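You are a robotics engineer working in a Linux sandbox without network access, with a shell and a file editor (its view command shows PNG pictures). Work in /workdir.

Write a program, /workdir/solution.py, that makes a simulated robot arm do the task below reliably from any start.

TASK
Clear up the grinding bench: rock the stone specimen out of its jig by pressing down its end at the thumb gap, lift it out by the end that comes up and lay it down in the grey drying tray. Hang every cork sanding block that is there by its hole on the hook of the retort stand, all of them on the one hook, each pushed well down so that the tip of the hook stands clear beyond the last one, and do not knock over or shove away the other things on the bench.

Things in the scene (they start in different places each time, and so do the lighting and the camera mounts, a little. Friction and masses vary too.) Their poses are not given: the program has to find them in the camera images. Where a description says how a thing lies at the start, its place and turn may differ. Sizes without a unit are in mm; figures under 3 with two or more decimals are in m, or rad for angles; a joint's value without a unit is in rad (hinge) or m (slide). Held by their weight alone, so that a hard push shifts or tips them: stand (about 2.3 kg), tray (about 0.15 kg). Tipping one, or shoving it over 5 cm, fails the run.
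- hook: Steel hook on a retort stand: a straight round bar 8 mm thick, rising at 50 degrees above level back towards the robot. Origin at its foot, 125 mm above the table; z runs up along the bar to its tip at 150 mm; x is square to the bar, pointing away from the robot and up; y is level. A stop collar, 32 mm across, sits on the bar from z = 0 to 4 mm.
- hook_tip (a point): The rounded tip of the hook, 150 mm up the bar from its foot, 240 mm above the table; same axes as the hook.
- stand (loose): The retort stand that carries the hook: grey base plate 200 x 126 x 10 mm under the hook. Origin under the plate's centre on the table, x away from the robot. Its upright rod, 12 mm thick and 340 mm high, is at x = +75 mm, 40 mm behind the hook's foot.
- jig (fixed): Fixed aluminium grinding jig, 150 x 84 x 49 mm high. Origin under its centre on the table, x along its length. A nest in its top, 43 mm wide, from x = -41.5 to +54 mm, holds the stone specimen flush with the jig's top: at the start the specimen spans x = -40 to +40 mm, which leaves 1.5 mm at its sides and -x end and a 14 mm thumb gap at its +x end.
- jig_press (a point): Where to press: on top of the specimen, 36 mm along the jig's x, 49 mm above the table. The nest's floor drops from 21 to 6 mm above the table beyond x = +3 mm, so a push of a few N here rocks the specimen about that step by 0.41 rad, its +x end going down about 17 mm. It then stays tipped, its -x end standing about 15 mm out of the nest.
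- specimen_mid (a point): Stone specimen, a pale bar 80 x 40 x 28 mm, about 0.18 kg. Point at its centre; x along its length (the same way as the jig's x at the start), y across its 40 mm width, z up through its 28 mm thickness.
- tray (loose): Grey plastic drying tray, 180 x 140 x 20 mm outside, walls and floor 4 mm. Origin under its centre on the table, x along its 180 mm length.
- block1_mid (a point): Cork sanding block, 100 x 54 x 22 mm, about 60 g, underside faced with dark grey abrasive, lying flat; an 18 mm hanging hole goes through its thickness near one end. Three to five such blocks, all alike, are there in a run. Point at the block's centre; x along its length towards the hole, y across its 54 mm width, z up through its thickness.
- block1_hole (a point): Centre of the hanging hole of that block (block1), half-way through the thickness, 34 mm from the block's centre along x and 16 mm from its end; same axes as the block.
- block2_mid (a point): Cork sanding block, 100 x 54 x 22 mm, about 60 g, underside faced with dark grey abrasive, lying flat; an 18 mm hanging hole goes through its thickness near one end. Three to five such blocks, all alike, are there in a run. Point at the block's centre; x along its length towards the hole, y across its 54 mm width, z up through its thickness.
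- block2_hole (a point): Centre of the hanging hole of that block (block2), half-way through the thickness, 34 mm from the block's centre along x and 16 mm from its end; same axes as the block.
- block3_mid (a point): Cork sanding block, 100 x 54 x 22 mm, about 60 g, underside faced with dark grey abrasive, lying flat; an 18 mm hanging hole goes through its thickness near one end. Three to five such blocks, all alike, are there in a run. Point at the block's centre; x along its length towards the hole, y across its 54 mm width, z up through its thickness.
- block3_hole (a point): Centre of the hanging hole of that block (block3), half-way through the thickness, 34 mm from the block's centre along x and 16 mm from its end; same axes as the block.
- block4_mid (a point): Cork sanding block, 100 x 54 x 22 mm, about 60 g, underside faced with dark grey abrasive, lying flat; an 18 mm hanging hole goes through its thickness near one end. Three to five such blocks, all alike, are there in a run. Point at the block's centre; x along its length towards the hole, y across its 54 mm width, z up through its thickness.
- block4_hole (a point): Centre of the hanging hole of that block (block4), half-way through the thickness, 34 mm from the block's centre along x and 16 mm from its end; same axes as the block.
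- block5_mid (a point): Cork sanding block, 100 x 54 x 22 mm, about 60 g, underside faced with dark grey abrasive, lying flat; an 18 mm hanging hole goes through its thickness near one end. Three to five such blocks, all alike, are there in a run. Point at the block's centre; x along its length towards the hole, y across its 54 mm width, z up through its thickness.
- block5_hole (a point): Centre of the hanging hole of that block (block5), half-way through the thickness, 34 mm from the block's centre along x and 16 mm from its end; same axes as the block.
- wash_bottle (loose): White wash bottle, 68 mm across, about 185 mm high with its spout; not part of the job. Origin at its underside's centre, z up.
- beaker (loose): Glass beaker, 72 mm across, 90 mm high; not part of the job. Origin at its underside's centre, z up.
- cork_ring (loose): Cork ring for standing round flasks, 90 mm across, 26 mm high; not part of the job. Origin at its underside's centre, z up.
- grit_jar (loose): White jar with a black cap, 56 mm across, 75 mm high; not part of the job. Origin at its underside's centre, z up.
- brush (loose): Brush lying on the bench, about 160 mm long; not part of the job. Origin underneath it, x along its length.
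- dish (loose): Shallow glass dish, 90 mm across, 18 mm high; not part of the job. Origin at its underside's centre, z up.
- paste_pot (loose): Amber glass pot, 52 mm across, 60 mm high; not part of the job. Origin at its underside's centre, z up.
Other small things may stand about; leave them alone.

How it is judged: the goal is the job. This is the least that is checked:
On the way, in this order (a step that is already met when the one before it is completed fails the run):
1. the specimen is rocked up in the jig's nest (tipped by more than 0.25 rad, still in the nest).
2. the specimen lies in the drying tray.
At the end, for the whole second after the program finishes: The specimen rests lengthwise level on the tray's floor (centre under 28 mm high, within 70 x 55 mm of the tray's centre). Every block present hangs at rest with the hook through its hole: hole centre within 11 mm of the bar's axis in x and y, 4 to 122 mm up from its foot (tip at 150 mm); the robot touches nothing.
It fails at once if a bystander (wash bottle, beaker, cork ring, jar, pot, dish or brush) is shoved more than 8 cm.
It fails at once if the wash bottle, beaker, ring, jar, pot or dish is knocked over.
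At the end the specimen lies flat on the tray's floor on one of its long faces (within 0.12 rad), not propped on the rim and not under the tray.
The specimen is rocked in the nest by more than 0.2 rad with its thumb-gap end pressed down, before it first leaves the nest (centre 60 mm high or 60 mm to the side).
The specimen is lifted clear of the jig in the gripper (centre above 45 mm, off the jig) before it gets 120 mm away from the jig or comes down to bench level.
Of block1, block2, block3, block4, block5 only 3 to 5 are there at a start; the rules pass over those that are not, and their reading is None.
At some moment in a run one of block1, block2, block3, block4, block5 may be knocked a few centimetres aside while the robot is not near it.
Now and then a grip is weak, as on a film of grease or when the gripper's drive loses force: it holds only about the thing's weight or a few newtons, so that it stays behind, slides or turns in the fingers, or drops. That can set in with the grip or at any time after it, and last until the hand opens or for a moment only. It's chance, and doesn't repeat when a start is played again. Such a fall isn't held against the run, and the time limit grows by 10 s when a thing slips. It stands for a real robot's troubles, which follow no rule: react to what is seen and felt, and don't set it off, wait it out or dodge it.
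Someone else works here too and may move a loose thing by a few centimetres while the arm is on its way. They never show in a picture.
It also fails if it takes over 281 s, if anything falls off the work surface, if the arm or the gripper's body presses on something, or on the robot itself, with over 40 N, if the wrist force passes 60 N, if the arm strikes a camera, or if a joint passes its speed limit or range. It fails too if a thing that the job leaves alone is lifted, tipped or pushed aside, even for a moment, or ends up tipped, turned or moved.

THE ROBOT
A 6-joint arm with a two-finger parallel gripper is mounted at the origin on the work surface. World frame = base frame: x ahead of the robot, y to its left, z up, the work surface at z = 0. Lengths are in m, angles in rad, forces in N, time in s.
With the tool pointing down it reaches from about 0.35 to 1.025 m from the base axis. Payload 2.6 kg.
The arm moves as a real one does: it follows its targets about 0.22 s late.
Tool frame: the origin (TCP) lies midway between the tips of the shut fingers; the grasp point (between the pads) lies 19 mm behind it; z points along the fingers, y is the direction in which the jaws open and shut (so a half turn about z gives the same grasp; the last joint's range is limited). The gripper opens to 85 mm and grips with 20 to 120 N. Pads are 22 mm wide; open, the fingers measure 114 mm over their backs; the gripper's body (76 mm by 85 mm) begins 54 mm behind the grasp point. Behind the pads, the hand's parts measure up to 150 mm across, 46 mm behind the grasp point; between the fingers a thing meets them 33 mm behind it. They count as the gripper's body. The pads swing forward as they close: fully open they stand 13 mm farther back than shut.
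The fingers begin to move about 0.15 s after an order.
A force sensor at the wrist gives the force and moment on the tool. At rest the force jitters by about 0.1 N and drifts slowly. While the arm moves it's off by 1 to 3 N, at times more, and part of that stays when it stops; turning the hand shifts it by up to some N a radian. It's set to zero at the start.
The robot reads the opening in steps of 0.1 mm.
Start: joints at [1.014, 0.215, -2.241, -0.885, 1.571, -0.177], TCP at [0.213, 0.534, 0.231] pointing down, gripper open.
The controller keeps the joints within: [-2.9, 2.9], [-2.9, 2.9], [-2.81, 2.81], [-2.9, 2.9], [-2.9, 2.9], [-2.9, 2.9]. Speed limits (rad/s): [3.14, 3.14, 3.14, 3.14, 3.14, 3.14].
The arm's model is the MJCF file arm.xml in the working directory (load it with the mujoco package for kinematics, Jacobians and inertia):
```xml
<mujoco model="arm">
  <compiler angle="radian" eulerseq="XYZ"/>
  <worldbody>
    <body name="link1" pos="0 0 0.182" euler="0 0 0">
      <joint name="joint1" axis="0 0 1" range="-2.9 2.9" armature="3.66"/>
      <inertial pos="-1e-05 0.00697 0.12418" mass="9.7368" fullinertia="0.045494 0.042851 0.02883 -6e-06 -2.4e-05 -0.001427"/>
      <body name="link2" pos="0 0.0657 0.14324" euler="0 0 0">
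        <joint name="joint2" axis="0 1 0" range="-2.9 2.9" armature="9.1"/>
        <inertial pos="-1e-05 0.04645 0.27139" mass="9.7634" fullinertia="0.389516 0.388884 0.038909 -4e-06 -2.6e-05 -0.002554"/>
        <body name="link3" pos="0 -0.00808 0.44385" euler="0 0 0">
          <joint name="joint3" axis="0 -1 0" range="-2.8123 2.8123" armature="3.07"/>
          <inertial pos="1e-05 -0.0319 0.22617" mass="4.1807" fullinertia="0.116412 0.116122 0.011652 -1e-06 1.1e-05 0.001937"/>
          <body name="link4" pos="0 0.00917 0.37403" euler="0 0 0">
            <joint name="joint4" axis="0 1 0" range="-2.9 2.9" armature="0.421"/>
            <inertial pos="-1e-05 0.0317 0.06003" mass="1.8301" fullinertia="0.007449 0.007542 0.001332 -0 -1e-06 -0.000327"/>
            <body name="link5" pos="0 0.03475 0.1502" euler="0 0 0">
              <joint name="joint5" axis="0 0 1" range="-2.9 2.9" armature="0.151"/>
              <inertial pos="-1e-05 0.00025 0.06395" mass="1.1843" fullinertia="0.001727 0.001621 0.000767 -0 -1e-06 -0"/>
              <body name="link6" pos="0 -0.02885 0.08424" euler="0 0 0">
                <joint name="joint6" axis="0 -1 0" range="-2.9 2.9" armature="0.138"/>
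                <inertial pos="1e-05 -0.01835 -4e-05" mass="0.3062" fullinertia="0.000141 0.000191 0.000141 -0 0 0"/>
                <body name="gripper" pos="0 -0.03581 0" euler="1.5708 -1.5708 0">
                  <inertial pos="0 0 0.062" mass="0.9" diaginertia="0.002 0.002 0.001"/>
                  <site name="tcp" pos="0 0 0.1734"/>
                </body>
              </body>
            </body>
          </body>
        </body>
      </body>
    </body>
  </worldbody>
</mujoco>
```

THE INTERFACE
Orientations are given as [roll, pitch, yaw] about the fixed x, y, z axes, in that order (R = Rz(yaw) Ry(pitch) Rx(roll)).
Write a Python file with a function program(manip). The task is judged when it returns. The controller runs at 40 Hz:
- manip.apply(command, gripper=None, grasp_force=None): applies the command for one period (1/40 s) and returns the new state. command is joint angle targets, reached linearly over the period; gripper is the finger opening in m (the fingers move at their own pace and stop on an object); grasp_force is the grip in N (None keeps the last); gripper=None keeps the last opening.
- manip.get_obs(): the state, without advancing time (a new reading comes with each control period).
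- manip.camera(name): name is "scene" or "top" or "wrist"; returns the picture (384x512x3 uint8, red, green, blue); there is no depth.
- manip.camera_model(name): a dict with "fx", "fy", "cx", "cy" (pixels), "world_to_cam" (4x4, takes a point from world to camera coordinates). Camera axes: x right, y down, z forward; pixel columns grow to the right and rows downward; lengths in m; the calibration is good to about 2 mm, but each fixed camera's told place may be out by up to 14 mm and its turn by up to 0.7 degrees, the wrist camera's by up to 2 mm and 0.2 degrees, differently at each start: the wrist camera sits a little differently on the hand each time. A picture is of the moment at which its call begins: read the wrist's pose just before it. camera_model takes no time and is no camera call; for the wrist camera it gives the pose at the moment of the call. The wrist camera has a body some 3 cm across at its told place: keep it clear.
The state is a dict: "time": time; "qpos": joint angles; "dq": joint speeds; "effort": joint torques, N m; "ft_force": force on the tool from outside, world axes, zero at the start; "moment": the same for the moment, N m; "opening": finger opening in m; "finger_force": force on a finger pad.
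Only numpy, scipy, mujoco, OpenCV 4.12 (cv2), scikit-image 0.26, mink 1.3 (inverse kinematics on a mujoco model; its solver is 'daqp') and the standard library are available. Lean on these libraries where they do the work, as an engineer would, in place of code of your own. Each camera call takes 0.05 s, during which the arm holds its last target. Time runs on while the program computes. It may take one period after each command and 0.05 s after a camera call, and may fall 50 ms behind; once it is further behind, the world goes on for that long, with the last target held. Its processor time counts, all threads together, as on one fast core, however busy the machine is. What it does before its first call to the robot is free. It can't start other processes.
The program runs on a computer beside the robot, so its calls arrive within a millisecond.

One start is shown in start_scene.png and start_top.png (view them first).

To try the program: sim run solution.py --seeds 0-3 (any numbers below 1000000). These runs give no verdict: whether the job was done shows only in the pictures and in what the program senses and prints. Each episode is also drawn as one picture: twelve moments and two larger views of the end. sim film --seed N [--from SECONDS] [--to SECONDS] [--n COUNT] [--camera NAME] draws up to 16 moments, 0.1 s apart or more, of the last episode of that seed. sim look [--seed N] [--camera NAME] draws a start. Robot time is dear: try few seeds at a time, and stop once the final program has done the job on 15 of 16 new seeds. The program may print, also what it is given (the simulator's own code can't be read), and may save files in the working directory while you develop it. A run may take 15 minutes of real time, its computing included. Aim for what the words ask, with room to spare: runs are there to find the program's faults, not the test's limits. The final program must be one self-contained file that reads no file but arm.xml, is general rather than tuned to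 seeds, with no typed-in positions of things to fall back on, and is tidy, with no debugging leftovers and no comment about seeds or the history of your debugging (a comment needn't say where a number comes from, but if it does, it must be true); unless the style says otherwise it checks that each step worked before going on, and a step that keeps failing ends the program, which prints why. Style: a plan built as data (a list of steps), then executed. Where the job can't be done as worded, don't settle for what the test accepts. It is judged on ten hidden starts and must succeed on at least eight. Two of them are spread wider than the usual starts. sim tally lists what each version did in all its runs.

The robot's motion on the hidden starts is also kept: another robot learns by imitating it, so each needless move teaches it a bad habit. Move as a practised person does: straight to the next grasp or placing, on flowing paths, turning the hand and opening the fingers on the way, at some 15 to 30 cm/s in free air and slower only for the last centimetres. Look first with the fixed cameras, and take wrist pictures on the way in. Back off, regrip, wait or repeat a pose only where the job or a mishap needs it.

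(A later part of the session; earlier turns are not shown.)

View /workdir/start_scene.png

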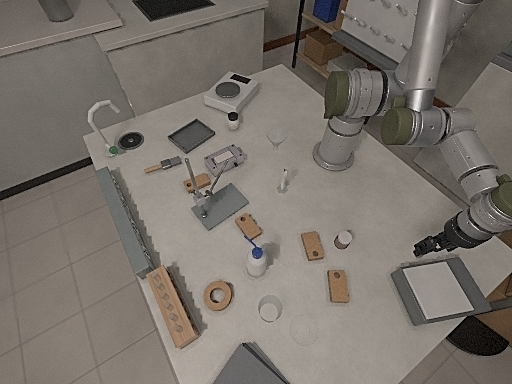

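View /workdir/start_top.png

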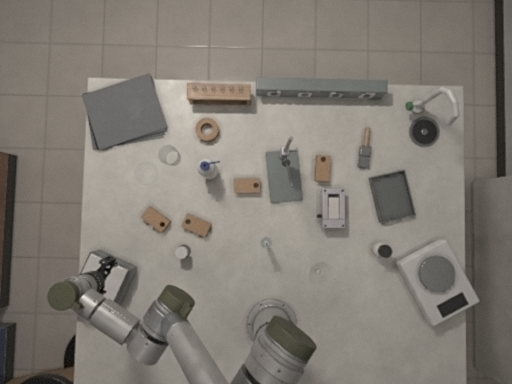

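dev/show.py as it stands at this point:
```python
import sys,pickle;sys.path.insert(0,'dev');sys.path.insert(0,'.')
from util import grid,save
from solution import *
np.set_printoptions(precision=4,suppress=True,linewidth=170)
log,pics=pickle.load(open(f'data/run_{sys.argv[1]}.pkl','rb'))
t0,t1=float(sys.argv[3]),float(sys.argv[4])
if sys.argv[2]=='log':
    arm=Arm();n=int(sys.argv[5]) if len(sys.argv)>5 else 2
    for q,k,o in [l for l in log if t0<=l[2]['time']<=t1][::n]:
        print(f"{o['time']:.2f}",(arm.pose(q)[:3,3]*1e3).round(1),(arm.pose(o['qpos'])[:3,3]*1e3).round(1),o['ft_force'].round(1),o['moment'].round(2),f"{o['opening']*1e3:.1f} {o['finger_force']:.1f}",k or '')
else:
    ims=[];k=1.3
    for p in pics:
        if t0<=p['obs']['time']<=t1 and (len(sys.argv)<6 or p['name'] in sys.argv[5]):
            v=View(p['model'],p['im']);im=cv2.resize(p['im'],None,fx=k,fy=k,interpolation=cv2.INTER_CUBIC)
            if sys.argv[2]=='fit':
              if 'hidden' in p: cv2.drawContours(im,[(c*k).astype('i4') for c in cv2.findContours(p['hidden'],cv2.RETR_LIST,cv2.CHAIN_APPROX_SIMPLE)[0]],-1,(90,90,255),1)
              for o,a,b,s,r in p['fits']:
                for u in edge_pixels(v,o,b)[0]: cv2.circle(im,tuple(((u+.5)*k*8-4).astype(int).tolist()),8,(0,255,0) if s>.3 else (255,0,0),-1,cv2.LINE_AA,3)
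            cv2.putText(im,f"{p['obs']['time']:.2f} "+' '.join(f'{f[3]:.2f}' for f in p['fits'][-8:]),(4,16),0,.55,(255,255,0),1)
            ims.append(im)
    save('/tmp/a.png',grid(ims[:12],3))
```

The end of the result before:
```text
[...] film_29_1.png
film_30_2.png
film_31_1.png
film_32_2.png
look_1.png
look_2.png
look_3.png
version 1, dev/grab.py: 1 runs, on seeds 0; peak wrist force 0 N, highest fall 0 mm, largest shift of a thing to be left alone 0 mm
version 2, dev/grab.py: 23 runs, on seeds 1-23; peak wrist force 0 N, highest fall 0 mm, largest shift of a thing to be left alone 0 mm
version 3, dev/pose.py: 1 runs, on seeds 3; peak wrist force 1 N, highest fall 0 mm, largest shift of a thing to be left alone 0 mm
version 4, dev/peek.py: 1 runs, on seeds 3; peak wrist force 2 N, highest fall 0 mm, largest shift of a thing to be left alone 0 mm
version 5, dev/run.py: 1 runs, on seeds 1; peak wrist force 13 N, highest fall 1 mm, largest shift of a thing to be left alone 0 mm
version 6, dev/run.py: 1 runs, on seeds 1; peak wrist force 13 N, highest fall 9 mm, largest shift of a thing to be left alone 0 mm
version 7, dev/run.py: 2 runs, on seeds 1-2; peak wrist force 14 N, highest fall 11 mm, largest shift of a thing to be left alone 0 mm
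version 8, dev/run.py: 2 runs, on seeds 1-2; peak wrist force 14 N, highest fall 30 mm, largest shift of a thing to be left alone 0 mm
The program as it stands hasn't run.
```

View /workdir/pics/film_32_2.png

```bash
cd /workdir && export OMP_NUM_THREADS=1 OPENBLAS_NUM_THREADS=1 && python dev/show.py 2 fit 12 34 wrist
```

View /tmp/a.png

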